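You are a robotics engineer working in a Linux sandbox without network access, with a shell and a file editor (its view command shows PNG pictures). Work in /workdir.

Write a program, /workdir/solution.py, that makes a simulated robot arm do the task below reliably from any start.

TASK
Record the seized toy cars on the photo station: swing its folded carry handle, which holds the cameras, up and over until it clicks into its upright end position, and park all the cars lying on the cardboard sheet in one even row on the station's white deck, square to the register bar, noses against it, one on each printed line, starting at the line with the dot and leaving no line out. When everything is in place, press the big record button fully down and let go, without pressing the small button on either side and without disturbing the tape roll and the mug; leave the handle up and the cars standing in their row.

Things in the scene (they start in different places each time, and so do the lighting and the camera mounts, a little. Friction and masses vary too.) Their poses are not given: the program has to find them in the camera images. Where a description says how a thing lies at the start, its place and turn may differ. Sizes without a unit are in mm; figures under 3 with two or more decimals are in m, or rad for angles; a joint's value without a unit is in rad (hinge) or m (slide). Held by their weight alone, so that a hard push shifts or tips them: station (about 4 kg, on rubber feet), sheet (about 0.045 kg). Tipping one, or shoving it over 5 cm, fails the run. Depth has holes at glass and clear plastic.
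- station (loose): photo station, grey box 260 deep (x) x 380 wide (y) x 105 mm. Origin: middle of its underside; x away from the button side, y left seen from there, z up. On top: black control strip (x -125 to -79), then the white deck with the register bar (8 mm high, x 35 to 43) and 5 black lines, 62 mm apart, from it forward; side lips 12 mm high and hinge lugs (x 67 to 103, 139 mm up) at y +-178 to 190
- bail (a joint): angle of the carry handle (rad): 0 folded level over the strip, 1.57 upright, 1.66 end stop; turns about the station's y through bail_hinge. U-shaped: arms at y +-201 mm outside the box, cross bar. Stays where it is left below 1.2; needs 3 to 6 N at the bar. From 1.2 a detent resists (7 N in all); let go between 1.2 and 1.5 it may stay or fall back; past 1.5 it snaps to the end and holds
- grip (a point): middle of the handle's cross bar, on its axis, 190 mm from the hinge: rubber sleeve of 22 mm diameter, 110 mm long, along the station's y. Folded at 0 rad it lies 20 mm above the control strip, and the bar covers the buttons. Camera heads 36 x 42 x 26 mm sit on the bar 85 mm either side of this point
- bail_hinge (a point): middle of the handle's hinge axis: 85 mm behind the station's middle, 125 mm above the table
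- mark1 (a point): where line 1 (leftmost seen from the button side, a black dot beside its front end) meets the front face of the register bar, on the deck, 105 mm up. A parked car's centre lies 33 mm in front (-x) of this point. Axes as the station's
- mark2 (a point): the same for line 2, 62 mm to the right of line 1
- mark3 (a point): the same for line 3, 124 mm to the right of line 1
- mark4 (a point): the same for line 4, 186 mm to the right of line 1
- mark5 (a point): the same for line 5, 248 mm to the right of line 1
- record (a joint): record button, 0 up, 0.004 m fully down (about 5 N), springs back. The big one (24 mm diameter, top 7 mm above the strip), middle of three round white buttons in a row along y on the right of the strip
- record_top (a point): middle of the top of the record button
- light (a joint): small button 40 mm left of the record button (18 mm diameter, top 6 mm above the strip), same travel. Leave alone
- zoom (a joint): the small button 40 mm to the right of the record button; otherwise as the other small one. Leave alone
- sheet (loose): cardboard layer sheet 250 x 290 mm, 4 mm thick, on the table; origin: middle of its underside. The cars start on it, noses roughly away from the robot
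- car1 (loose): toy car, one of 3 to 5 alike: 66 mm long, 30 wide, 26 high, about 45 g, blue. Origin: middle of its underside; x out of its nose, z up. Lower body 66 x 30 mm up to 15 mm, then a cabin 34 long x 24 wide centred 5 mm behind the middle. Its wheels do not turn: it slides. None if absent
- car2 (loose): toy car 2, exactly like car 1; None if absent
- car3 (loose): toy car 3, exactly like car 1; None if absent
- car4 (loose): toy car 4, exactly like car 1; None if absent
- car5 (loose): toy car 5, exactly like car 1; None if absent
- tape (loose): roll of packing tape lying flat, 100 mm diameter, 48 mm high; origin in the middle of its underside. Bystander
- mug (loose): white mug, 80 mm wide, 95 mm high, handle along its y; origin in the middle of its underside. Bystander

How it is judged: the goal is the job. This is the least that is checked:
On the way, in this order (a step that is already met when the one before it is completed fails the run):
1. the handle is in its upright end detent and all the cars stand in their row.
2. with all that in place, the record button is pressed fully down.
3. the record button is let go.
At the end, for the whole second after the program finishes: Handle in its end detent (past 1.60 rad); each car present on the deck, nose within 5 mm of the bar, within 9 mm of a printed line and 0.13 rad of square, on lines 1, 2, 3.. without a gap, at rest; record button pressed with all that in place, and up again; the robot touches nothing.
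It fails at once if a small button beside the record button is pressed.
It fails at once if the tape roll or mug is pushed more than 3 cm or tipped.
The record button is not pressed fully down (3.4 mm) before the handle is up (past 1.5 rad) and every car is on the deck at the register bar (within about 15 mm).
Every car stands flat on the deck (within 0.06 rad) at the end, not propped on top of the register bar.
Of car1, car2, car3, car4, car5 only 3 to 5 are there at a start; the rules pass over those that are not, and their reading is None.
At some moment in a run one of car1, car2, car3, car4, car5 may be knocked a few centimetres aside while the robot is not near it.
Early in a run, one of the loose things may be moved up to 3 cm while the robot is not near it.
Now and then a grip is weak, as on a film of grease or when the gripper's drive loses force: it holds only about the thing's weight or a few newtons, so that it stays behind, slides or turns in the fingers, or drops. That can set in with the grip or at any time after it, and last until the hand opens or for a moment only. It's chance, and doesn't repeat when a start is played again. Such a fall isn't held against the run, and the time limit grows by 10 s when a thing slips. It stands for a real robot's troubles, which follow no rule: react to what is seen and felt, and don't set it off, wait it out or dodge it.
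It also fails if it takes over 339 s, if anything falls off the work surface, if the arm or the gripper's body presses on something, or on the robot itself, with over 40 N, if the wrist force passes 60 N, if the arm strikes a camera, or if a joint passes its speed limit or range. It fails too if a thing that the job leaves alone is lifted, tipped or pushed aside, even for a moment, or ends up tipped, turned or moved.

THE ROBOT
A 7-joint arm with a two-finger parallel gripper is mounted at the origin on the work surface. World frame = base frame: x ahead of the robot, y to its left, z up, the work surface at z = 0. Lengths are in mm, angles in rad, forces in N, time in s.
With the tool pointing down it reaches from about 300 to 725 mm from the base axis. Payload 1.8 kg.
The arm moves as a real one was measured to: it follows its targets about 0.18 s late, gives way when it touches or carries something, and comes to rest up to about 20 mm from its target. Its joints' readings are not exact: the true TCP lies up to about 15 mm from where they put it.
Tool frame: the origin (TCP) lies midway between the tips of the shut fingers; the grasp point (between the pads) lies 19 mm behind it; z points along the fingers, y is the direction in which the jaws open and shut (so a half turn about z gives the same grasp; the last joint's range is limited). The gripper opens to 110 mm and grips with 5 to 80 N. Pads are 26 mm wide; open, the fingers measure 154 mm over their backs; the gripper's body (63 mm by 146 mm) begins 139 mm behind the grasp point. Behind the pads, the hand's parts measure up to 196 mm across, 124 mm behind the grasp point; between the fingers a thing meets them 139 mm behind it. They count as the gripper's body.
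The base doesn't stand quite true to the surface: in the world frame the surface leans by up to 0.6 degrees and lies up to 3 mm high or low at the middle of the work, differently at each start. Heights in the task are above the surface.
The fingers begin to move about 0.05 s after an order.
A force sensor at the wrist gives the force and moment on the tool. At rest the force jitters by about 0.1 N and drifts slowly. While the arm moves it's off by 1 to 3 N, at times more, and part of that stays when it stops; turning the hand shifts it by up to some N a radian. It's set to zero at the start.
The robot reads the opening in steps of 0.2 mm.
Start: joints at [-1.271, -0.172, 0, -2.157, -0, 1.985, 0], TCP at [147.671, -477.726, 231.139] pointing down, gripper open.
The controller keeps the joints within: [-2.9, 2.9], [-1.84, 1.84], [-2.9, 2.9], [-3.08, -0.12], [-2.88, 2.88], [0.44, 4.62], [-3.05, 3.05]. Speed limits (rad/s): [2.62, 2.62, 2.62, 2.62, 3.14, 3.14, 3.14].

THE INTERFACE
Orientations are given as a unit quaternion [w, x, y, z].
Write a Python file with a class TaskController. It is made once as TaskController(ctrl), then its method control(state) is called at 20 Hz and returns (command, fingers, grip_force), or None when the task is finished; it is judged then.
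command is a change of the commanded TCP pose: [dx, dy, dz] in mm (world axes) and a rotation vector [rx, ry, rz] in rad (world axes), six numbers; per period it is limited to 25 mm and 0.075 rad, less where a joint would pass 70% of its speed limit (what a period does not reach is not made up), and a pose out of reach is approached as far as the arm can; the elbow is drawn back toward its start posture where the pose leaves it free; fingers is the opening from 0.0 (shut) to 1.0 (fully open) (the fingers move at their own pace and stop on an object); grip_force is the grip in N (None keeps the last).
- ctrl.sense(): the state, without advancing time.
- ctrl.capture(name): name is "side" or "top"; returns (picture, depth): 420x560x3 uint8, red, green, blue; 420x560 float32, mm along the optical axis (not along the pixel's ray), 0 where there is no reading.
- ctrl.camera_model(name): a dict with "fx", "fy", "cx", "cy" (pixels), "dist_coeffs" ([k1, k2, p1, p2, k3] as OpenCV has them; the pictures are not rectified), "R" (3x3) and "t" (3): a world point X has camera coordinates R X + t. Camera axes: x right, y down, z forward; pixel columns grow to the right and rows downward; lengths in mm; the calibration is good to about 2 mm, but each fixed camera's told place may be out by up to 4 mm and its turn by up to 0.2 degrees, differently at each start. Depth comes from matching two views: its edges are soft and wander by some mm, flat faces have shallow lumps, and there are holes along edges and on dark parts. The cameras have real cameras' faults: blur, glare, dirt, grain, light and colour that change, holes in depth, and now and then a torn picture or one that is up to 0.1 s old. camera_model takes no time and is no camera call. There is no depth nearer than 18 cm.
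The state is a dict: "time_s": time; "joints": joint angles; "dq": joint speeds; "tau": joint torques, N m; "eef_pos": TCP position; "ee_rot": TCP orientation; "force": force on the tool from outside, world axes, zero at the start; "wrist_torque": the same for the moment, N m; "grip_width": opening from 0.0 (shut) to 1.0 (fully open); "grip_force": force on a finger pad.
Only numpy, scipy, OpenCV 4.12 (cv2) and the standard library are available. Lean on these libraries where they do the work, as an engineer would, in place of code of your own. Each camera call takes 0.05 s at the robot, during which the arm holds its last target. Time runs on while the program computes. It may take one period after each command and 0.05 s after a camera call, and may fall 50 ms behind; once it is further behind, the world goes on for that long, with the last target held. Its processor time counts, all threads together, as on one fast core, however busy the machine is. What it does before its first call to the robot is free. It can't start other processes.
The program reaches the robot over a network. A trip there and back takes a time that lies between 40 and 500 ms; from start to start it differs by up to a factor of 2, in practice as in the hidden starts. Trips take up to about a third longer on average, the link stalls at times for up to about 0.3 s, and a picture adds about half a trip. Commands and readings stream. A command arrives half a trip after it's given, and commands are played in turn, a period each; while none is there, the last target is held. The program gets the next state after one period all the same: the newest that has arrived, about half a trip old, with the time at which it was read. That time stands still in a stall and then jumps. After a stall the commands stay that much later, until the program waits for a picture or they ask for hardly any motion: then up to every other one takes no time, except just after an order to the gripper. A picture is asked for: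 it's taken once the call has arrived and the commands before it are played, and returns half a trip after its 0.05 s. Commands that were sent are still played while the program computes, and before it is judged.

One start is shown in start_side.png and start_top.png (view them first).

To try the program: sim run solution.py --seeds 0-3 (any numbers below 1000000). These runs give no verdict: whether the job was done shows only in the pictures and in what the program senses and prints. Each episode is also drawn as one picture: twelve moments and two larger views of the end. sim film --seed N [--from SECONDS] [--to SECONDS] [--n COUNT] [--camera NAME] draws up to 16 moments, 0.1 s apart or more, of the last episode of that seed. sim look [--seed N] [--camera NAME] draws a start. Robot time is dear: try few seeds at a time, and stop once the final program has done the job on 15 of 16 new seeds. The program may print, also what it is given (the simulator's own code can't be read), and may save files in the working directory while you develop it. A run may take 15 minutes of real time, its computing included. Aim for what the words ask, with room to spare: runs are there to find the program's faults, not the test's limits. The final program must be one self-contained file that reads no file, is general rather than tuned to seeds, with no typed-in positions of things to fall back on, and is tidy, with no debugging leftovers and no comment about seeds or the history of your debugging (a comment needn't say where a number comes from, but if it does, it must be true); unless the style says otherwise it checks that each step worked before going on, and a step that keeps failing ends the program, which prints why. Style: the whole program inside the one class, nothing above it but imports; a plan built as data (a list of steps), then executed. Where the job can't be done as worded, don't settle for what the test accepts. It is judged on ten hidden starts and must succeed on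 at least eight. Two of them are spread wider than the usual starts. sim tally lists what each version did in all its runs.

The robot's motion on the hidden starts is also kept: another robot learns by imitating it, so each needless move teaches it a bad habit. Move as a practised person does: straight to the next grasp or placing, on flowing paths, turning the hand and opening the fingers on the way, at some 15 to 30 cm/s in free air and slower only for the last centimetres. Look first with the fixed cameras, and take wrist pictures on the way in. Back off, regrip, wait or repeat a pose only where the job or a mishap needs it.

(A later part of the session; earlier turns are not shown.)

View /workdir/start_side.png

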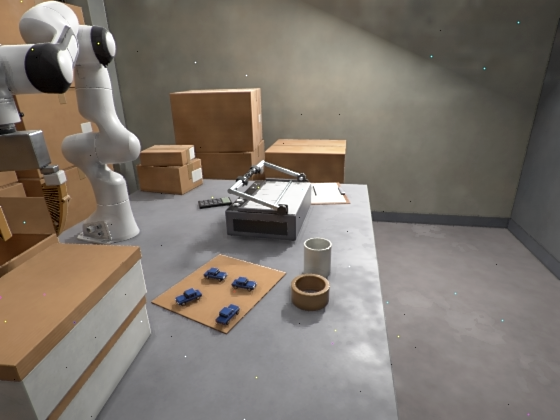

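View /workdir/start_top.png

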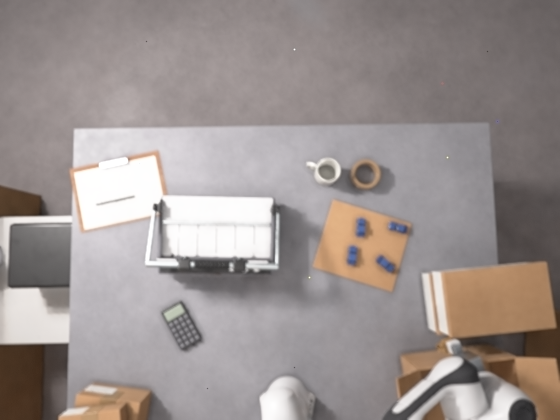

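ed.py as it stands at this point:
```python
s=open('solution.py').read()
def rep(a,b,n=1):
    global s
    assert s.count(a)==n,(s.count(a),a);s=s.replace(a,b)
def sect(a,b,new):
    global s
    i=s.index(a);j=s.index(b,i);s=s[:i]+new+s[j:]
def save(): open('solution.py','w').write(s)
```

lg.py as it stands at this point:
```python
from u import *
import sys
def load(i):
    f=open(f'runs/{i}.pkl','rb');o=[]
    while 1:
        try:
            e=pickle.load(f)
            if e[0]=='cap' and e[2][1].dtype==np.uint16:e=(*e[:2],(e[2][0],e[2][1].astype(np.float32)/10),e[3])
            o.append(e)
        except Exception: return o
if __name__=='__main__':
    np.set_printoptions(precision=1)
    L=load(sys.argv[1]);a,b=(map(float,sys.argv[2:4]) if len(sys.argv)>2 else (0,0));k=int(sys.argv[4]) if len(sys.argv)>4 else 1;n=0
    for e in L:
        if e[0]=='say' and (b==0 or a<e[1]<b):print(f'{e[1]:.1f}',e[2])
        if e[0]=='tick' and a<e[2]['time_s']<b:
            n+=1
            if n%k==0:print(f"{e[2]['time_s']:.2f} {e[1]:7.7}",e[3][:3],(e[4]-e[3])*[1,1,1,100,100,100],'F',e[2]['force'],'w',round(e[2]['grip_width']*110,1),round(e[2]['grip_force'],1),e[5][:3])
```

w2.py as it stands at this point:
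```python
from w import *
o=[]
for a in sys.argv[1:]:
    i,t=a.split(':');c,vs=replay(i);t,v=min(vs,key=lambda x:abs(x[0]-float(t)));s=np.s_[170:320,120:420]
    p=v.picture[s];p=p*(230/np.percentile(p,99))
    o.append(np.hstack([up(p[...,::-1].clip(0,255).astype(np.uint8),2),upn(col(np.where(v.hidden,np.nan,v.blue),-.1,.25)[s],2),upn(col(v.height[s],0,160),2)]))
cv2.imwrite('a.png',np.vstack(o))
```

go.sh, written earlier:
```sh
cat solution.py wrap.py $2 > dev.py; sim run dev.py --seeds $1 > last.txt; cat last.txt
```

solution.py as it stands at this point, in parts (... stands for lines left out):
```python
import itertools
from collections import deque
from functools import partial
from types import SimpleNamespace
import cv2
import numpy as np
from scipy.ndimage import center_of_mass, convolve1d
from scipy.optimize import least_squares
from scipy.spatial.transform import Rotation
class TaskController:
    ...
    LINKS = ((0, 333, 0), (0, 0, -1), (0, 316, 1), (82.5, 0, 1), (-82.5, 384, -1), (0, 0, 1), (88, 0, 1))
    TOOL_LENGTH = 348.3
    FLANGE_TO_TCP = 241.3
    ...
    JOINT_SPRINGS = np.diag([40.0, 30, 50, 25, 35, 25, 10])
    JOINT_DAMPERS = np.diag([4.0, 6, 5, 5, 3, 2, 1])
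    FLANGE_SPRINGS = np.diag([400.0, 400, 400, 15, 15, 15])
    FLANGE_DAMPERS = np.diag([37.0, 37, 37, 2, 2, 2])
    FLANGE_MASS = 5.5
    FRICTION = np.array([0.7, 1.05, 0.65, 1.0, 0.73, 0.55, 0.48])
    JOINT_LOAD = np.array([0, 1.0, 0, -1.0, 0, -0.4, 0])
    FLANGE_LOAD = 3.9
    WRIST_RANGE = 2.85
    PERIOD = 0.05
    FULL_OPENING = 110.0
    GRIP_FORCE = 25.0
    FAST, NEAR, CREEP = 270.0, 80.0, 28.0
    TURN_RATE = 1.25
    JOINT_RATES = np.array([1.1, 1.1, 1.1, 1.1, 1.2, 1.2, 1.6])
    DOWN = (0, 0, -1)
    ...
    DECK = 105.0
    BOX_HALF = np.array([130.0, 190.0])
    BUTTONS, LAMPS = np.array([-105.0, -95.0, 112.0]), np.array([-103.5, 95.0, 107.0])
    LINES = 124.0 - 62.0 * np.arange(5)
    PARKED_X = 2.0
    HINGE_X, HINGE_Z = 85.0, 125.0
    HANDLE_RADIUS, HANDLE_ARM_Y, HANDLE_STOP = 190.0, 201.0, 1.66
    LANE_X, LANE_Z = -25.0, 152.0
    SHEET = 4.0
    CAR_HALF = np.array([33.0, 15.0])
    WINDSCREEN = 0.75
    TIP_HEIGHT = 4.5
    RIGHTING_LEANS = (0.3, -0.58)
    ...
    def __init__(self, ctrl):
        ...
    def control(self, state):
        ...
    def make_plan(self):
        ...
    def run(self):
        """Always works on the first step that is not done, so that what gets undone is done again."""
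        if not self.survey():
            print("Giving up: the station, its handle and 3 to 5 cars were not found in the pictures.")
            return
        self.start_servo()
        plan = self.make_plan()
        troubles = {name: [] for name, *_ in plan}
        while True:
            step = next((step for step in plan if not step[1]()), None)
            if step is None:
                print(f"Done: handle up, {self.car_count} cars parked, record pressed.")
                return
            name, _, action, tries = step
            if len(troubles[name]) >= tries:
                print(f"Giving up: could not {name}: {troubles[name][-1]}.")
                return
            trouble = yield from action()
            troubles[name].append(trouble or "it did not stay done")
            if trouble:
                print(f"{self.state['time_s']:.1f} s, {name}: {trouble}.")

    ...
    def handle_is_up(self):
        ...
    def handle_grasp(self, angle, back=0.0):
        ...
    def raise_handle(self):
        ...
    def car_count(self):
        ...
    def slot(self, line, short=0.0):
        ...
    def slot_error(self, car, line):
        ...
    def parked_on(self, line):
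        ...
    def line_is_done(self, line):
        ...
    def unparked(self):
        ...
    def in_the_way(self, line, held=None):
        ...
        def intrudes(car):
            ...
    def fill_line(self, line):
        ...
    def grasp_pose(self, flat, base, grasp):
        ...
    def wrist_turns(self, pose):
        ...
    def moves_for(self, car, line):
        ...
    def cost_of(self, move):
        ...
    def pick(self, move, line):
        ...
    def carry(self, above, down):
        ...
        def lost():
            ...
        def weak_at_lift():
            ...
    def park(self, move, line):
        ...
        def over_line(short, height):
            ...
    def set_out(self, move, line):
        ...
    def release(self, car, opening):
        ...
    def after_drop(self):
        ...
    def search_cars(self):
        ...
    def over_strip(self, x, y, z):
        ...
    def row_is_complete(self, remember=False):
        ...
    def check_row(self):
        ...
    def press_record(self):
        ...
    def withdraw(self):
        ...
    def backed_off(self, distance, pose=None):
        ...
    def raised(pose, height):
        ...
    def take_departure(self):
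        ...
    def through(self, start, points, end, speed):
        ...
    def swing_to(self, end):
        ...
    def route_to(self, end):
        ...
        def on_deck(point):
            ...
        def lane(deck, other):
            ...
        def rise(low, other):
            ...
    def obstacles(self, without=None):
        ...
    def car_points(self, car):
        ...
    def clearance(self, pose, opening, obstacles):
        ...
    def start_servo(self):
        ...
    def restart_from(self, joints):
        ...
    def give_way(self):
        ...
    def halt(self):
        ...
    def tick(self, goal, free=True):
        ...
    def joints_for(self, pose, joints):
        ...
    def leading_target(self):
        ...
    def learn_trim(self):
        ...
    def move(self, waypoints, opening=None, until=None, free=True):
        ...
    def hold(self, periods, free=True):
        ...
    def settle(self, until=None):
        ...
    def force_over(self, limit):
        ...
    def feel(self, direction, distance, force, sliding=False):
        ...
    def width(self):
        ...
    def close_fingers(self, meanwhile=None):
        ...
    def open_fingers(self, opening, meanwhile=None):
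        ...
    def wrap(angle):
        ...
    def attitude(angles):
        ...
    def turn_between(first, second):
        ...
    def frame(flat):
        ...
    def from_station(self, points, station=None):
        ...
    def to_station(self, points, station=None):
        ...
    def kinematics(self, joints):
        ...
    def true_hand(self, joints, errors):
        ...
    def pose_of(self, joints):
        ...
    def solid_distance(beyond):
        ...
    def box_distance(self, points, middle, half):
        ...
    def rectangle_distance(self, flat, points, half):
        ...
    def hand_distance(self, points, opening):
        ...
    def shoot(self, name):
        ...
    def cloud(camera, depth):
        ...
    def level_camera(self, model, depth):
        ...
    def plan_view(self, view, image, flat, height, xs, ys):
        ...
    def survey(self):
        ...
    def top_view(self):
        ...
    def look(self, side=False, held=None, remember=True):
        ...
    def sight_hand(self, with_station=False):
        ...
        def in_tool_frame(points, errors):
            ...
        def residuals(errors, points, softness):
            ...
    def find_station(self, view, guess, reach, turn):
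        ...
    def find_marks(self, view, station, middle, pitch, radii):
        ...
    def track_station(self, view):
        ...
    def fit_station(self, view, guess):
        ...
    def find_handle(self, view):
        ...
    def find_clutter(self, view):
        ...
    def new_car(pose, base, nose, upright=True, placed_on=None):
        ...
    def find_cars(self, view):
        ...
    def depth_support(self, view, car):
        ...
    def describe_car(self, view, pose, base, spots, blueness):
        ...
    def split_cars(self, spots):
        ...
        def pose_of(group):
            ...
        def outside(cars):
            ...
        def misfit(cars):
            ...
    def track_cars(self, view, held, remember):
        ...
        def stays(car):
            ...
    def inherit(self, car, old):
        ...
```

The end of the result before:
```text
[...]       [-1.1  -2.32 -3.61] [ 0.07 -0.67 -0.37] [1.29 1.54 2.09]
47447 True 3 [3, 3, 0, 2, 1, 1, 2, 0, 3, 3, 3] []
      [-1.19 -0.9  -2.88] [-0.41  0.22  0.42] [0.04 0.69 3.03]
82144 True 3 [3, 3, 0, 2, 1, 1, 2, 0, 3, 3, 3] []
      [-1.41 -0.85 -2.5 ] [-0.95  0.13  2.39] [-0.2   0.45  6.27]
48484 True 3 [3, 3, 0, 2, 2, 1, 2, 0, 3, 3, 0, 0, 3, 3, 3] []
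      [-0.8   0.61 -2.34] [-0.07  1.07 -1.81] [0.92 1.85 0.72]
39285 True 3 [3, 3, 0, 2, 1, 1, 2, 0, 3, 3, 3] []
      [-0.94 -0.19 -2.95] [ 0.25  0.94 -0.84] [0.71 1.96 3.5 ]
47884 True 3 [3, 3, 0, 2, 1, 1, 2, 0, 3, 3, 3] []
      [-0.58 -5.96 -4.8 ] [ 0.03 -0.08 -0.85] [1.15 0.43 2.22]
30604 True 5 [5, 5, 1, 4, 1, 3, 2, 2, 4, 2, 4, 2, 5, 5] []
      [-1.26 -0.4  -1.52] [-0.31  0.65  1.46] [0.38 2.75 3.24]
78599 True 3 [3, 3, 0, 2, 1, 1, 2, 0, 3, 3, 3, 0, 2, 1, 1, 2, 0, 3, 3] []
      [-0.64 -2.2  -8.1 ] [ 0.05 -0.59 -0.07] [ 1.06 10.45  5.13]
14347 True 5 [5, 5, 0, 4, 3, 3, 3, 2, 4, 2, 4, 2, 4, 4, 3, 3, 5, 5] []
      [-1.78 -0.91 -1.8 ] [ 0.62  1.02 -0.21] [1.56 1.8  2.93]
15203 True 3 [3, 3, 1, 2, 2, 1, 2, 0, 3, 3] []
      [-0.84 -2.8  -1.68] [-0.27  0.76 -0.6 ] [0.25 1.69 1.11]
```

```bash
cd /workdir && cat > e7.py <<'E'
from ed import *
rep('''                print(f"Done: handle up, {self.car_count} cars parked, record pressed.")
''','''                along, across, turn = np.max([np.abs(self.slot_error(self.parked_on(line), line))
                                              for line in range(self.car_count)], axis=0)
                print(f"Done: handle at {self.handle:.2f} rad, record pressed, {self.car_count} cars parked within "
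                      f"{along:.1f} mm of the bar, {across:.1f} mm of their lines and {turn:.2f} rad of square.")
''')
save()
E
python3 e7.py; python3 -m pyflakes solution.py 2>&1 | head; sim run solution.py --seeds 21-28
```

```text
seed 21: ran (48.54 s, 0.23 s of it while the program computed)
  peaks (forces smoothed over 0.04 s; joint_speed as a share of its limit): {'wrist_N': 17.83, 'joint_speed': 0.39}
  printed:
    Done: handle at 1.65 rad, record pressed, 3 cars parked within 0.7 mm of the bar, 0.5 mm of their lines and 0.03 rad of square.
seed 22: ran (117.42 s, 0.33 s of it while the program computed)
  peaks (forces smoothed over 0.04 s; joint_speed as a share of its limit): {'wrist_N': 14.37, 'joint_speed': 0.52}
  printed:
    50.6 s, check the row: the row is not in order.
    58.7 s, check the row: the row is not in order.
    67.2 s, park a car on line 4: the car was not felt to meet the deck and the bar.
    76.0 s, check the row: the row is not in order.
    84.0 s, check the row: the row is not in order.
    91.9 s, check the row: the row is not in order.
    99.9 s, check the row: the row is not in order.
    107.9 s, check the row: the row is not in order.
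    116.0 s, check the row: the row is not in order.
    Giving up: could not park a car on line 4: it did not stay done.
seed 23: ran (68.66 s, 0.28 s of it while the program computed)
  peaks (forces smoothed over 0.04 s; joint_speed as a share of its limit): {'wrist_N': 14.77, 'joint_speed': 0.37}
  printed:
    Done: handle at 1.62 rad, record pressed, 5 cars parked within 1.2 mm of the bar, 3.5 mm of their lines and 0.03 rad of square.
seed 24: ran (80.44 s, 1.53 s of it while the program computed)
  peaks (forces smoothed over 0.04 s; joint_speed as a share of its limit): {'wrist_N': 14.76, 'joint_speed': 0.51}
  printed:
    34.4 s, park a car on line 2: the car was not felt to meet the deck and the bar.
    43.9 s, park a car on line 1: a car had to be set down for another grip.
    48.6 s, park a car on line 1: a car had to be set down for another grip.
    53.8 s, park a car on line 1: a car had to be set down for another grip.
    58.6 s, park a car on line 1: a car had to be set down for another grip.
    63.4 s, park a car on line 1: a car had to be set down for another grip.
    68.1 s, park a car on line 1: a car had to be set down for another grip.
    70.4 s: the grip gave way; gripping again.
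    74.3 s, park a car on line 1: a car had to be set down for another grip.
    79.0 s, park a car on line 1: a car had to be set down for another grip.
    Giving up: could not park a car on line 1: a car had to be set down for another grip.
seed 25: ran (44.85 s, 0.12 s of it while the program computed)
  peaks (forces smoothed over 0.04 s; joint_speed as a share of its limit): {'wrist_N': 16.59, 'joint_speed': 0.35}
  printed:
    Done: handle at 1.58 rad, record pressed, 3 cars parked within 0.5 mm of the bar, 0.9 mm of their lines and 0.02 rad of square.
seed 26: ran (82.94 s, 0.36 s of it while the program computed)
  peaks (forces smoothed over 0.04 s; joint_speed as a share of its limit): {'wrist_N': 14.89, 'joint_speed': 0.51}
  printed:
    24.2 s, park a car on line 1: the car was not felt to meet the deck and the bar.
    60.4 s, park a car on line 5: another car has come onto the line.
    Done: handle at 1.62 rad, record pressed, 5 cars parked within 1.3 mm of the bar, 3.4 mm of their lines and 0.05 rad of square.
seed 27: ran (48.97 s, 0.33 s of it while the program computed)
  peaks (forces smoothed over 0.04 s; joint_speed as a share of its limit): {'wrist_N': 18.69, 'joint_speed': 0.46}
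  printed:
    Done: handle at 1.66 rad, record pressed, 3 cars parked within 0.7 mm of the bar, 1.4 mm of their lines and 0.02 rad of square.
seed 28: ran (51.57 s, 0.36 s of it while the program computed)
  peaks (forces smoothed over 0.04 s; joint_speed as a share of its limit): {'wrist_N': 14.18, 'joint_speed': 0.53}
  printed:
    Done: handle at 1.62 rad, record pressed, 3 cars parked within 0.5 mm of the bar, 2.4 mm of their lines and 0.04 rad of square.
seed 21 drawn, picture: /workdir/pics/film_49_21.png
seed 22 drawn, picture: /workdir/pics/film_49_22.png
seed 23 drawn, picture: /workdir/pics/film_49_23.png
seed 24 drawn, picture: /workdir/pics/film_49_24.png
seed 25 drawn, picture: /workdir/pics/film_49_25.png
seed 26 drawn, picture: /workdir/pics/film_49_26.png
seed 27 drawn, picture: /workdir/pics/film_49_27.png
seed 28 drawn, picture: /workdir/pics/film_49_28.png
8 run
```

View /workdir/pics/film_49_22.png

View /workdir/pics/film_49_24.png

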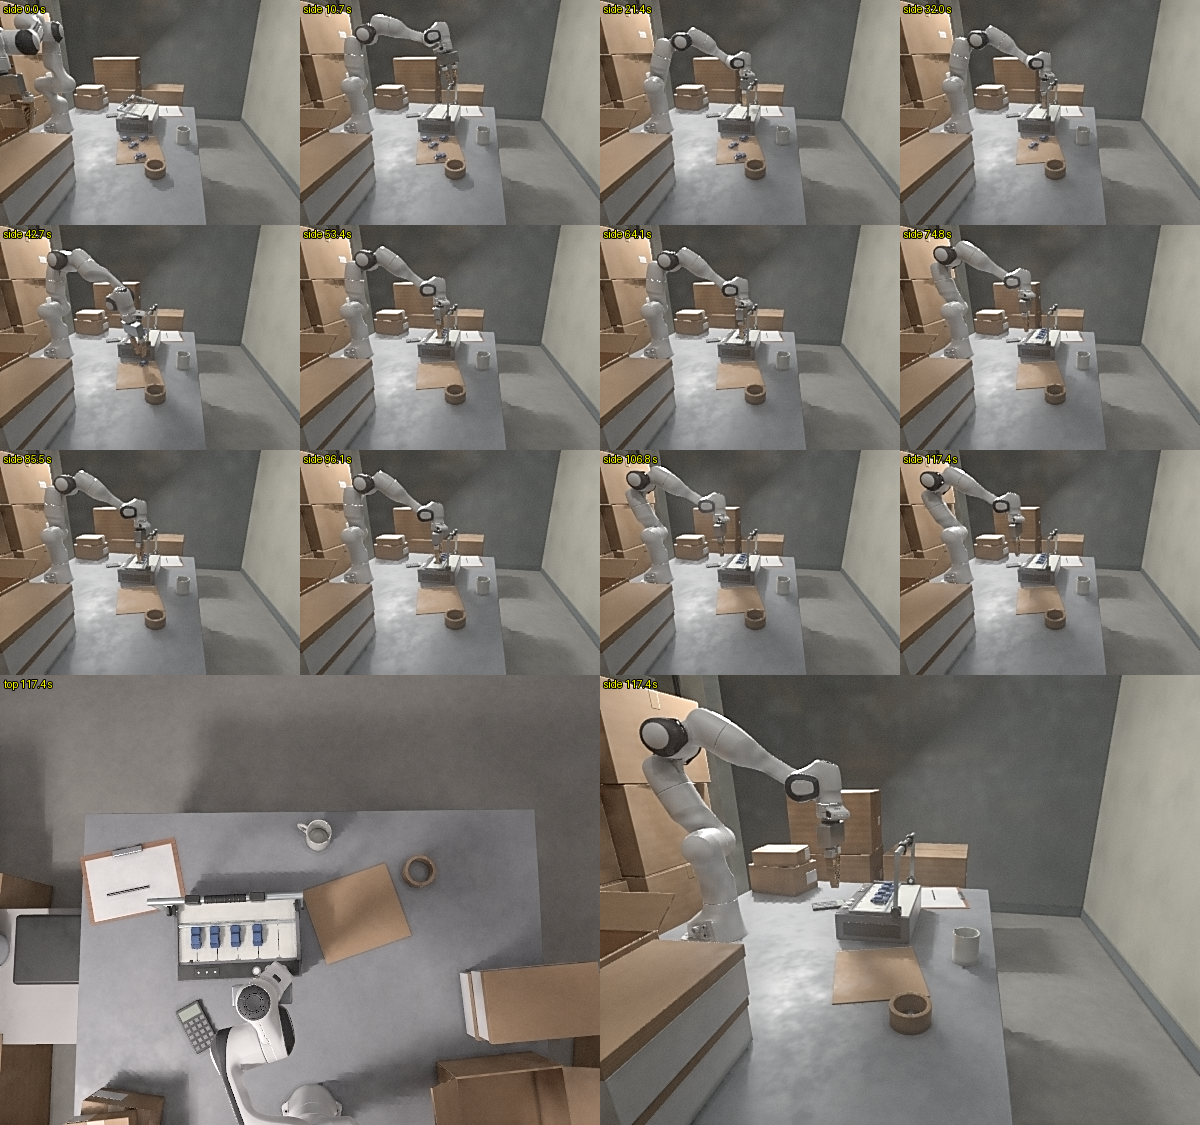

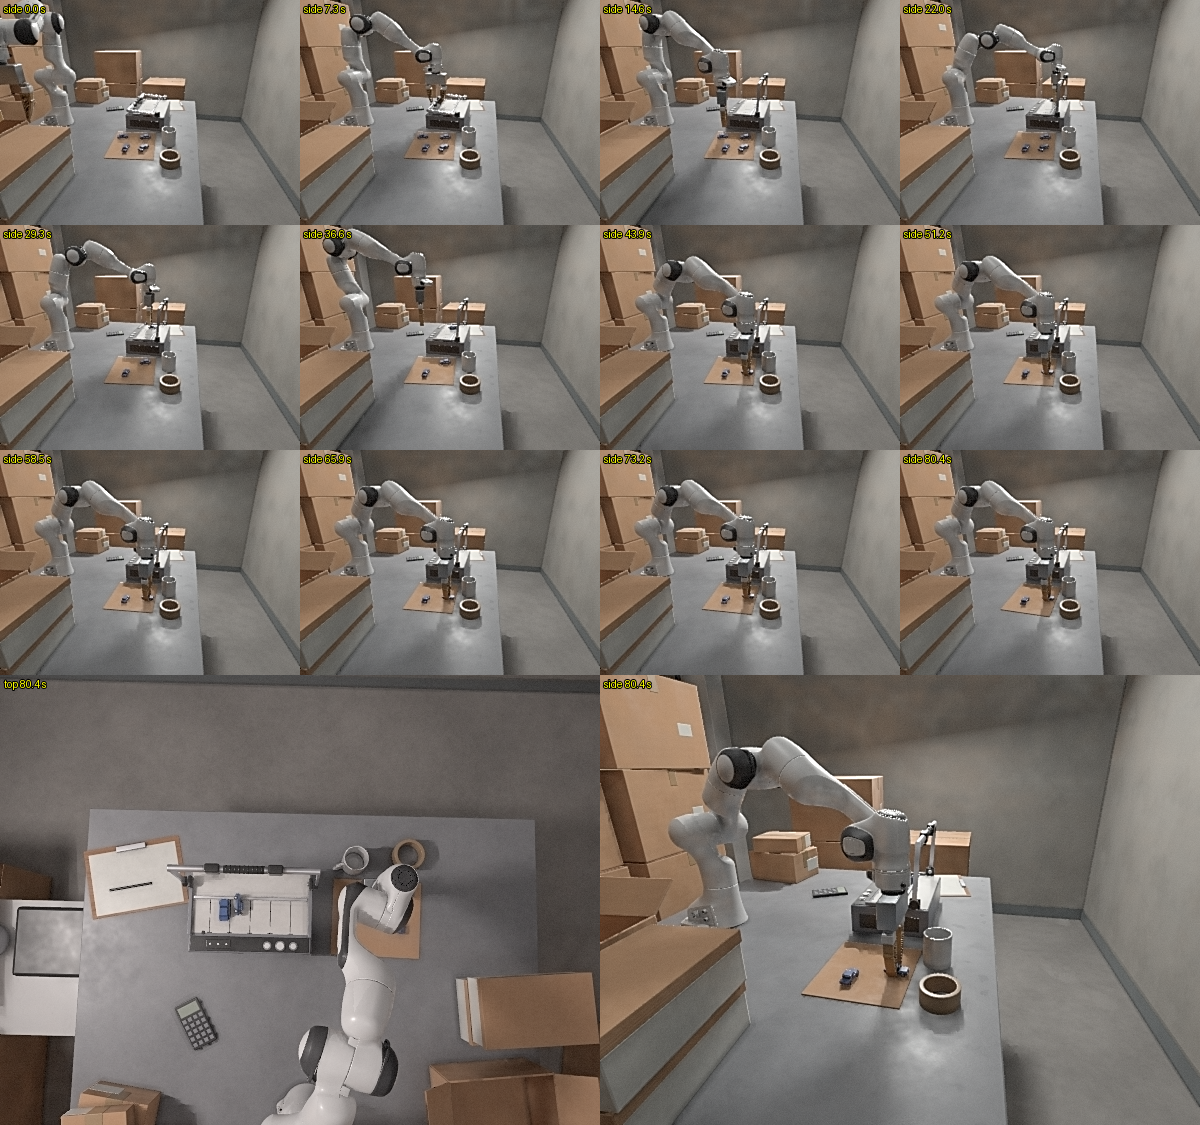

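```bash
cd /workdir && sh go.sh 22,24 | grep -v drawn
```

```text
seed 22: ran (94.85 s, 0.3 s of it while the program computed)
  peaks (forces smoothed over 0.04 s; joint_speed as a share of its limit): {'wrist_N': 14.28, 'joint_speed': 0.53}
  printed:
    ID 41241
    50.2 s, check the row: the row is not in order.
    58.3 s, check the row: the row is not in order.
    60.8 s: the grip gave way; gripping again.
    68.1 s, check the row: the row is not in order.
    81.0 s, withdraw: the row was disturbed.
    Done: handle at 1.61 rad, record pressed, 4 cars parked within 3.4 mm of the bar, 2.5 mm of their lines and 0.07 rad of square.
seed 24: ran (78.46 s, 1.72 s of it while the program computed)
  peaks (forces smoothed over 0.04 s; joint_speed as a share of its limit): {'wrist_N': 14.97, 'joint_speed': 0.51}
  printed:
    ID 49810
    34.5 s, park a car on line 3: another car has come onto the line.
    41.3 s, park a car on line 1: a car had to be set down for another grip.
    48.0 s, park a car on line 1: a car had to be set down for another grip.
    53.4 s, park a car on line 1: a car had to be set down for another grip.
    58.1 s, park a car on line 1: a car had to be set down for another grip.
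    62.8 s, park a car on line 1: a car had to be set down for another grip.
    67.5 s, park a car on line 1: a car had to be set down for another grip.
    72.3 s, park a car on line 1: a car had to be set down for another grip.
    77.1 s, park a car on line 1: a car had to be set down for another grip.
    Giving up: could not park a car on line 1: a car had to be set down for another grip.
2 run
```

```bash
cd /workdir && python3 lg.py 41241 | cut -c1-220 ; python3 lg.py 49810 | cut -c1-220 | awk '$1>20 && $1<50'; python3 w2.py 41241:50 41241:58 41241:81 49810:41
```

View /workdir/a.png

```text
1.0 survey [512.8 228.6   4. ] 0.2406418212761257 lag 6 [ 570.5 -144.5  237.4]n1.8 [499.8 -81.1  12.8]n1.4 [610.9 -49.7  50.9]n1.5 [ 639.5 -250.8   42.8]n1.6
5.5 sight [-9.   4.2 -0.8 -0.2  1.3 -0.9] [ 2.  -0.2  1.4 -0.9 18.1 -3.3 -3.  -5.  -1.1 -0.1] [530.7 218.2   3. ]
7.8 closed 19.2 24.998273625969887 [ 0.7 -0.  -0.7  0.1  0.1  0.2] [ 0.2  1.  -0.6]
11.8 look [530.7 218.2   3. ] 1.61 False bias -1.5 [500.8 -80.1  15.2]n1.4 [ 571.3 -144.6  237.4]n1.7 [ 639.5 -250.8   42.8]n1.5 [610.5 -50.3  52.9]n1.4
11.8 pick [500.8 -80.1   8.5  15.2   0.    0. ] (0, 0, 0) 54 True 35.5
15.1 sight [-0.4  0.8 -0.1 -0.2  0.3  0.4] [ 1.9 -0.4  1.6 -1.3 21.4 -7.8 -3.6 -3.8 -1.2  0.3] [530.7 218.2   3. ]
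16.9 look [530.7 218.2   3. ] 1.61 False bias -1.5 [500.8 -80.1  15.2]n1.4 [609.8 -50.5  51.7]n1.2 [ 638.6 -250.7   42. ]n1.6 [ 571.3 -144.6  237.4]n1.7
16.9 closed 27.9 24.98274452984333 [-0.4  0.6 -0.9 -0.1 -0.2  0.2] [-0.3 -0.2  1.6]
21.1 feel [1. 0. 0.] True [  4.7 124.7 109.6] [-3.7 -0.7  1.2] 27.6
21.1 feel [ 0  0 -1] True [  4.7 124.7 109.6] [-3.7 -0.7  1.2] 27.6
21.6 look [531.3 220.8   3. ] 1.61 True bias -1.5 L1[-0.6 -2.6  0. ]n1.4 [ 571.4 -144.4  236.7]n1.7 [ 639.5 -250.8   42.8]n1.6 [610.6 -50.   53.5]n1.3
21.6 pick [ 639.5 -250.8    8.5   42.5    0.     0. ] (0, 0, 0) 54 True 40.0
26.3 look [531.  220.9   3. ] 1.61 True bias -3.2 [ 639.5 -250.8   42.8]n1.6 L1[ 0.4 -2.2 -1.6]n1.3 [610.2 -50.3  52.5]n1.2 [ 571.4 -144.4  236.7]n1.7
26.3 closed 27.9 24.97265773708932 [-1.   1.2 -0.  -0.  -0.3  0.2] [-0.4  0.3  3. ]
31.0 feel [1. 0. 0.] True [  7.3  64.3 108.9] [-3.2 -0.5  0.7] 27.9
31.0 feel [ 0  0 -1] True [  7.3  64.3 108.9] [-3.2 -0.5  0.7] 27.9
31.5 look [530.8 220.8   3. ] 1.61 True bias -3.2 L2[0.2 0.  0. ]n1.6 [ 571.1 -144.6  236.5]n1.7 [610.3 -50.4  52.1]n1.2 L1[ 0.5 -2.1 -1.6]n1.3
31.5 pick [ 571.1 -144.6    8.5 -122.9    0.     0. ] (0, 0, 0) 54 True 54.3
35.5 look [530.9 220.8   3. ] 1.61 True bias -2.0 [ 571.1 -144.6  236.5]n1.7 L2[ 0.   2.7 -1.1]n1.6 L1[ 0.  -2.2 -1.7]n1.3 [610.3 -50.4  52.1]n1.2
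35.5 closed 27.6 25.000199116766453 [-1.7  0.5 -0.4 -0.  -0.  -0.2] [-0.9  0.4  4. ]
39.4 feel [1. 0. 0.] True [ -0.1   1.9 109.3] [-3. -0.  0.] 27.6
39.4 feel [ 0  0 -1] True [ -0.1   1.9 109. ] [-4.2 -0.5  2.3] 27.6
40.0 look [530.9 220.8   3. ] 1.61 True bias -2.0 L3[-0. -0.  0.]n1.7 [610.5 -50.3  52.9]n1.2 L2[ 0.   2.7 -1.1]n1.6 L1[ 0.  -2.2 -1.7]n1.3
40.0 pick [611.6 -48.9  12.6  52.6 -17.1   0. ] (0, -0.3, 0) 54 True 49.0
43.7 look [531.4 221.1   3.3] 1.61 True bias -1.1 [610.5 -50.3  52.9]n1.2 L2[-0.1  2.7 -2.2]n1.6 L3[ 0.3  2.3 -2.8]n1.7 L1[-0.1 -2.4 -3. ]n1.4
43.7 closed 27.6 24.999679774045944 [-1.2  1.2  0.2 -0.  -0.4  0.2] [-0.   0.   1.3]
47.2 feel [1. 0. 0.] True [  5.9 -60.9 114.5] [-5.   0.6  4. ] 27.6
47.2 feel [ 0  0 -1] True [  5.9 -60.9 114.5] [-5.   0.6  4. ] 27.6
47.7 look [531.4 221.1   3.3] 1.61 True bias -1.1 L4[ 0. -0.  0.]n1.2 L1[ 0.1 -2.4 -2.5]n1.4 L2[-0.1  2.7 -2.2]n1.6 L3[ 0.3  2.3 -2.8]n1.7
49.9 look [531.4 221.1   3.3] 1.62 True bias -0.2 L3[ 0.1  1.9 -2. ]n1.8 L2[-0.   2.5 -1.5]n1.6 L1[-0.3 -2.4 -2.6]n1.4 L4[ 4.4  2.2 -5.9]n1.0
50.2 look [531.4 221.1   3.3] 1.62 True bias -0.2 L3[-0.   2.  -1.3]n1.8 L2[ 0.   2.4 -1.6]n1.6 L1[-0.3 -2.4 -2.6]n1.4 L4[ 4.4  2.2 -5.9]n0.9
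50.2 pick [539.8 161.5 109.5  -1.5   0.    0. ] (0, 0, 0) 54 True 6.2
52.6 look [531.4 221.1   3.3] 1.62 True bias -0.2 L4[ 4.4  2.2 -5.9]n0.9 L1[-0.5 -2.3 -3.3]n1.5 L3[-0.   2.  -1.3]n1.8 L2[ 0.   2.4 -1.6]n1.6
52.6 closed 28.1 24.658597949892282 [-0.1  0.1 -0.7  0.1 -0.3  0.1] [-1.5 -0.4  3.2]
55.3 feel [1. 0. 0.] True [  6.3 -61.7 109.2] [-4.4 -0.2  2.7] 28.1
55.3 feel [ 0  0 -1] True [  6.3 -61.7 109.2] [-4.4 -0.2  2.7] 28.1
55.8 look [531.4 221.1   3.3] 1.62 True bias -0.2 L4[ 0. -0.  0.]n0.9 L1[ 0.  -2.3 -2.4]n1.5 L3[-0.   2.  -1.3]n1.8 L2[ 0.   2.4 -1.6]n1.6
58.0 look [531.4 221.1   3.3] 1.62 True bias 0.7 L3[-0.   2.  -1.3]n1.7 L2[-0.   2.5 -1.5]n1.6 L1[ 0.1 -2.5 -2.6]n1.4 L4[ 4.7  2.3 -4.1]n0.7
58.3 look [531.4 221.1   3.3] 1.61 True bias 0.7 L3[-0.   2.  -1.3]n1.7 L2[-0.1  2.4 -1.9]n1.6 L1[ 0.1 -2.4 -2.5]n1.4 L4[ 4.6  2.4 -3.5]n0.6
58.3 pick [540.  161.7 109.5  -0.1   0.    0. ] (0, 0, 0) 54 True 6.3
60.7 look [531.4 221.1   3.3] 1.61 True bias 0.7 L4[ 4.6  2.4 -3.5]n0.6 L1[ 0.1 -2.4 -2.5]n1.4 L3[-0.   2.  -1.3]n1.7 L2[-0.1  2.4 -1.9]n1.6
60.7 closed 27.9 24.95806431679739 [ 0.1 -0.5 -1.5 -0.  -0.1 -0. ] [-0.3 -0.5  1.6]
62.2 closed 27.4 25.021116611324032 [-0.1  0.4 -0.   0.1  0.  -0. ] [-0.   0.1  0.6]
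65.0 feel [1. 0. 0.] True [  7.3 -62.5 108.1] [-4.4 -0.1  2.6] 27.4
65.0 feel [ 0  0 -1] True [  7.3 -62.5 108.1] [-4.4 -0.1  2.6] 27.4
65.5 look [531.4 221.1   3.3] 1.61 True bias 0.7 L4[ 0. -0.  0.]n0.6 L1[ 0.2 -2.3 -1.9]n1.4 L3[-0.   2.  -1.3]n1.7 L2[-0.1  2.4 -1.9]n1.6
67.7 look [531.4 221.1   3.3] 1.62 True bias 1.4 L2[ 0.1  2.4 -2. ]n1.6 L3[-0.   2.  -1.3]n1.7 L1[ 0.1 -2.5 -2.6]n1.4 L4[ 4.5  1.8 -6.2]n0.6
68.1 look [531.4 221.1   3.3] 1.62 True bias 1.4 L3[-0.   2.  -1.3]n1.7 L2[ 0.2  2.5 -2.2]n1.5 L1[ 0.1 -2.5 -2.6]n1.3 L4[ 4.5  1.8 -6.2]n0.6
68.1 pick [539.9 161.1 109.5  -1.6   0.    0. ] (0, 0, 0) 54 True 6.6
70.4 look [531.4 221.1   3.3] 1.62 True bias 1.4 L4[ 4.5  1.8 -6.2]n0.6 L1[-0.1 -2.1 -2.9]n1.4 L3[-0.   2.  -1.3]n1.7 L2[ 0.2  2.5 -2.2]n1.5
70.4 closed 27.6 24.760072510689497 [ 0.7 -1.1 -1.7 -0.1 -0.2 -0.1] [-1.7 -0.3  3.4]
73.2 feel [1. 0. 0.] True [  7.  -63.2 108.2] [-3.1 -0.1  0.9] 27.4
73.3 feel [ 0  0 -1] True [  7.1 -63.2 108.1] [-3.5 -0.2  2. ] 27.4
73.8 look [531.4 221.1   3.3] 1.62 True bias 1.4 L4[ 0. -0.  0.]n0.6 L1[ 0.2 -2.3 -1.9]n1.4 L3[-0.   2.  -1.3]n1.7 L2[ 0.2  2.5 -2.2]n1.5
76.0 look [531.4 221.1   3.3] 1.62 True bias 1.9 L3[-0.2  1.9 -0.5]n1.7 L2[-0.2  2.4 -1.7]n1.6 L1[-0.3 -2.4 -2.6]n1.4 L4[ 3.4  1.1 -4. ]n0.8
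77.6 look [531.4 221.1   3.3] 1.62 True bias 1.9 L2[ 0.1  2.3 -2.1]n1.6 L3[-0.1  1.6 -0.9]n1.8 L1[-0.3 -2.4 -2.6]n1.4 L4[ 3.3  0.8 -3.1]n0.8
78.5 feel [ 0  0 -1] True [-103.3  -95.3  108.7] [-1.2 -0.3  7.8] 6.0
80.6 look [531.4 221.1   3.3] 1.61 True bias 1.9 L3[ 0.1  1.9 -2. ]n1.7 L2[-0.1  2.4 -1. ]n1.6 L1[ 0.1 -2.5 -2.6]n1.4 L4[ 4.6  1.4 -4.7]n0.7
81.0 look [531.4 221.1   3.3] 1.61 True bias 1.9 L3[ 0.1  1.9 -2. ]n1.7 L2[-0.1  2.4 -1. ]n1.6 L1[ 0.1 -2.4 -2.5]n1.3 L4[ 4.3  1.4 -4.5]n0.7
81.0 pick [539.8 160.7 109.5  -0.7   0.    0. ] (0, 0, 0) 54 True 7.0
83.4 look [531.4 221.1   3.3] 1.61 True bias 1.9 L4[ 4.3  1.4 -4.5]n0.7 L1[-0.3 -2.2 -2.7]n1.4 L3[ 0.1  1.9 -2. ]n1.7 L2[-0.1  2.4 -1. ]n1.6
83.4 closed 27.4 24.7956682741642 [-0.4 -1.  -1.1 -0.1 -0.1 -0. ] [ 0.1 -0.   0.6]
86.1 feel [1. 0. 0.] True [  6.  -63.6 108.5] [-4.1 -0.   2.3] 27.4
86.1 feel [ 0  0 -1] True [  6.  -63.6 108.5] [-4.1 -0.   2.3] 27.4
86.6 look [531.4 221.1   3.3] 1.61 True bias 1.9 L4[ 0. -0.  0.]n0.7 L1[ 0.2 -2.3 -1.9]n1.4 L3[ 0.1  1.9 -2. ]n1.7 L2[-0.1  2.4 -1. ]n1.6
88.8 look [531.4 221.1   3.3] 1.61 True bias 2.2 L3[-0.   2.  -1.3]n1.7 L2[ 0.1  2.4 -1.8]n1.6 L1[ 0.1 -2.4 -2.5]n1.4 L4[ 3.4  0.8 -5.7]n0.7
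90.4 look [531.4 221.1   3.3] 1.61 True bias 2.2 L2[-0.1  2.1 -1.8]n1.6 L3[-0.1  1.9 -1. ]n1.7 L1[-0.3 -2.4 -2.6]n1.4 L4[ 2.4  0.4 -3.9]n0.8
91.3 feel [ 0  0 -1] True [-102.9  -95.8  108.5] [-1.5 -0.5  8.6] 6.0
93.5 look [531.4 221.1   3.3] 1.61 True bias 2.2 L3[-0.   2.  -1.3]n1.7 L2[-0.2  2.4 -0.6]n1.6 L1[ 0.1 -2.5 -2.6]n1.4 L4[ 3.4  1.1 -6.9]n0.8
21.4 feel [ 1. -0.  0.] True [  6.3 124.5 109.3] [-3.1 -0.6  0.8] 27.6
21.4 feel [ 0  0 -1] True [  6.3 124.5 109.3] [-3.1 -0.6  0.8] 27.6
22.1 look [604.6 195.2  -0.1] 1.62 True bias -1.5 L1[ 0.  -0.1  0. ]n1.6 [ 561.1 -239.2   91.2]n1.9 [ 654.9 -219.2   62.4]n1.8 [ 635.1 -102.6 -162.9]n2.1
22.1 pick [ 654.9 -219.2    8.5   62.1    0.     0. ] (0, 0, 0) 54 True 38.6
26.4 look [604.6 195.1  -0. ] 1.62 True bias -2.0 [ 654.9 -219.2   62.4]n1.8 L1[-0.4 -0.7 -3.2]n1.7 [ 561.1 -239.2   91.2]n1.9 [ 635.1 -102.6 -162.9]n2.1
26.4 closed 27.9 24.980319812893867 [-1.5  1.1  0.3  0.  -0.2  0.3] [-0.   0.1  1.8]
29.6 feel [ 1. -0.  0.] True [-13.3  59.9 133.5] [-7.1 -2.6 21.1] 27.9
29.6 feel [ 0  0 -1] True [-13.3  59.9 133.5] [-7.1 -2.6 21.1] 27.9
30.1 look [604.6 195.   -0. ] 1.62 True bias -2.0 L2[0.1 0.  0. ]n1.8 [ 561.4 -239.1   91.6]n1.9 [ 635.  -102.6 -164.1]n2.1 L1[-0.3 -0.7 -3.2]n1.7
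30.1 pick [ 561.4 -239.1    8.5   91.1    0.     0. ] (0, 0, 0) 54 True 20.8
34.1 look [604.6 195.   -0.1] 1.62 True bias 2.8 [ 561.4 -239.1   91.6]n1.9 L2[-0.3 11.2  2.5]n1.6 [ 635.  -101.8 -165. ]n2.1 L3[-9.4 29.  14. ]n0.0TUMBLED
34.1 closed 27.6 24.994827434420586 [-1.8  0.5  0.   0.1 -0.1  0.3] [0.4 0.3 0.8]
34.8 look [604.6 195.1  -0. ] 1.62 True bias 2.8 L2[-0.2 11.2  2.5]n1.6 [ 635.  -101.8 -165. ]n2.1 [ 561.4 -239.1   91.6]n1.9 L3[-9.3 29.  14. ]n0.0TUMBLED
35.1 look [604.6 195.   -0.1] 1.62 True bias 2.8 L2[-0.2 11.2  2.5]n1.6 [ 635.  -101.8 -165. ]n2.2 [ 561.4 -239.1   91.6]n1.9 L3[-9.3 29.  14. ]n0.0TUMBLED
35.1 pick [ 561.4 -239.1    8.5   91.1    0.     0. ] (0, 0, 0) 54 False 20.8
37.3 look [604.6 195.   -0.1] 1.62 True bias 2.8 [ 561.4 -239.1   91.6]n1.9 L2[-0.2 11.2  2.5]n1.6 [ 635.2 -101.9 -165.6]n2.2 L3[-9.3 29.  14. ]n0.0TUMBLED
37.3 closed 27.6 24.99109050258994 [-0.6  0.4 -0.9 -0.  -0.1  0.1] [0.4 0.2 0.8]
40.8 feel [ 0  0 -1] True [ -96.8 -367.2    6.9] [-2.8  0.9 10.4] 27.6
41.3 look [604.6 195.   -0.1] 1.62 True bias 2.8 [ 508.  -171.1    0. ]n1.9 L2[-0.2 11.2  2.5]n1.5 [ 635.5 -101.9 -164.2]n2.2 L3[-9.3 29.  14. ]n0.0TUMBLED
41.3 pick [ 635.5 -101.9    8.5   15.7    0.     0. ] (3.141592653589793, 0, 0) 54 False 28.0
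44.4 look [604.6 195.1  -0.1] 1.62 True bias 2.8 [ 635.5 -101.9 -164.2]n2.2 L2[-0.2 11.1  2.5]n1.5 [ 508.  -171.1    0. ]n1.9 L3[-9.9 28.9 12.2]n0.0TUMBLED
44.4 closed 27.6 24.994335528463125 [-0.4  0.2  0.3 -0.  -0.2  0. ] [0.4 0.4 0.3]
47.5 feel [ 0  0 -1] True [  21.5 -366.1    8.9] [-0.6  0.9  3.4] 27.6
48.0 look [604.6 195.1  -0. ] 1.62 True bias 2.8 [ 628.  -171.1  -90. ]n2.2 L2[-0.2 11.2  2.5]n1.5 [ 508.  -171.1    0. ]n1.9 L3[-9.3 29.  14. ]n0.0TUMBLED
48.0 pick [ 628.  -171.1    8.5   89.5    0.     0. ] (3.141592653589793, 0, 0) 54 False 46.2
```

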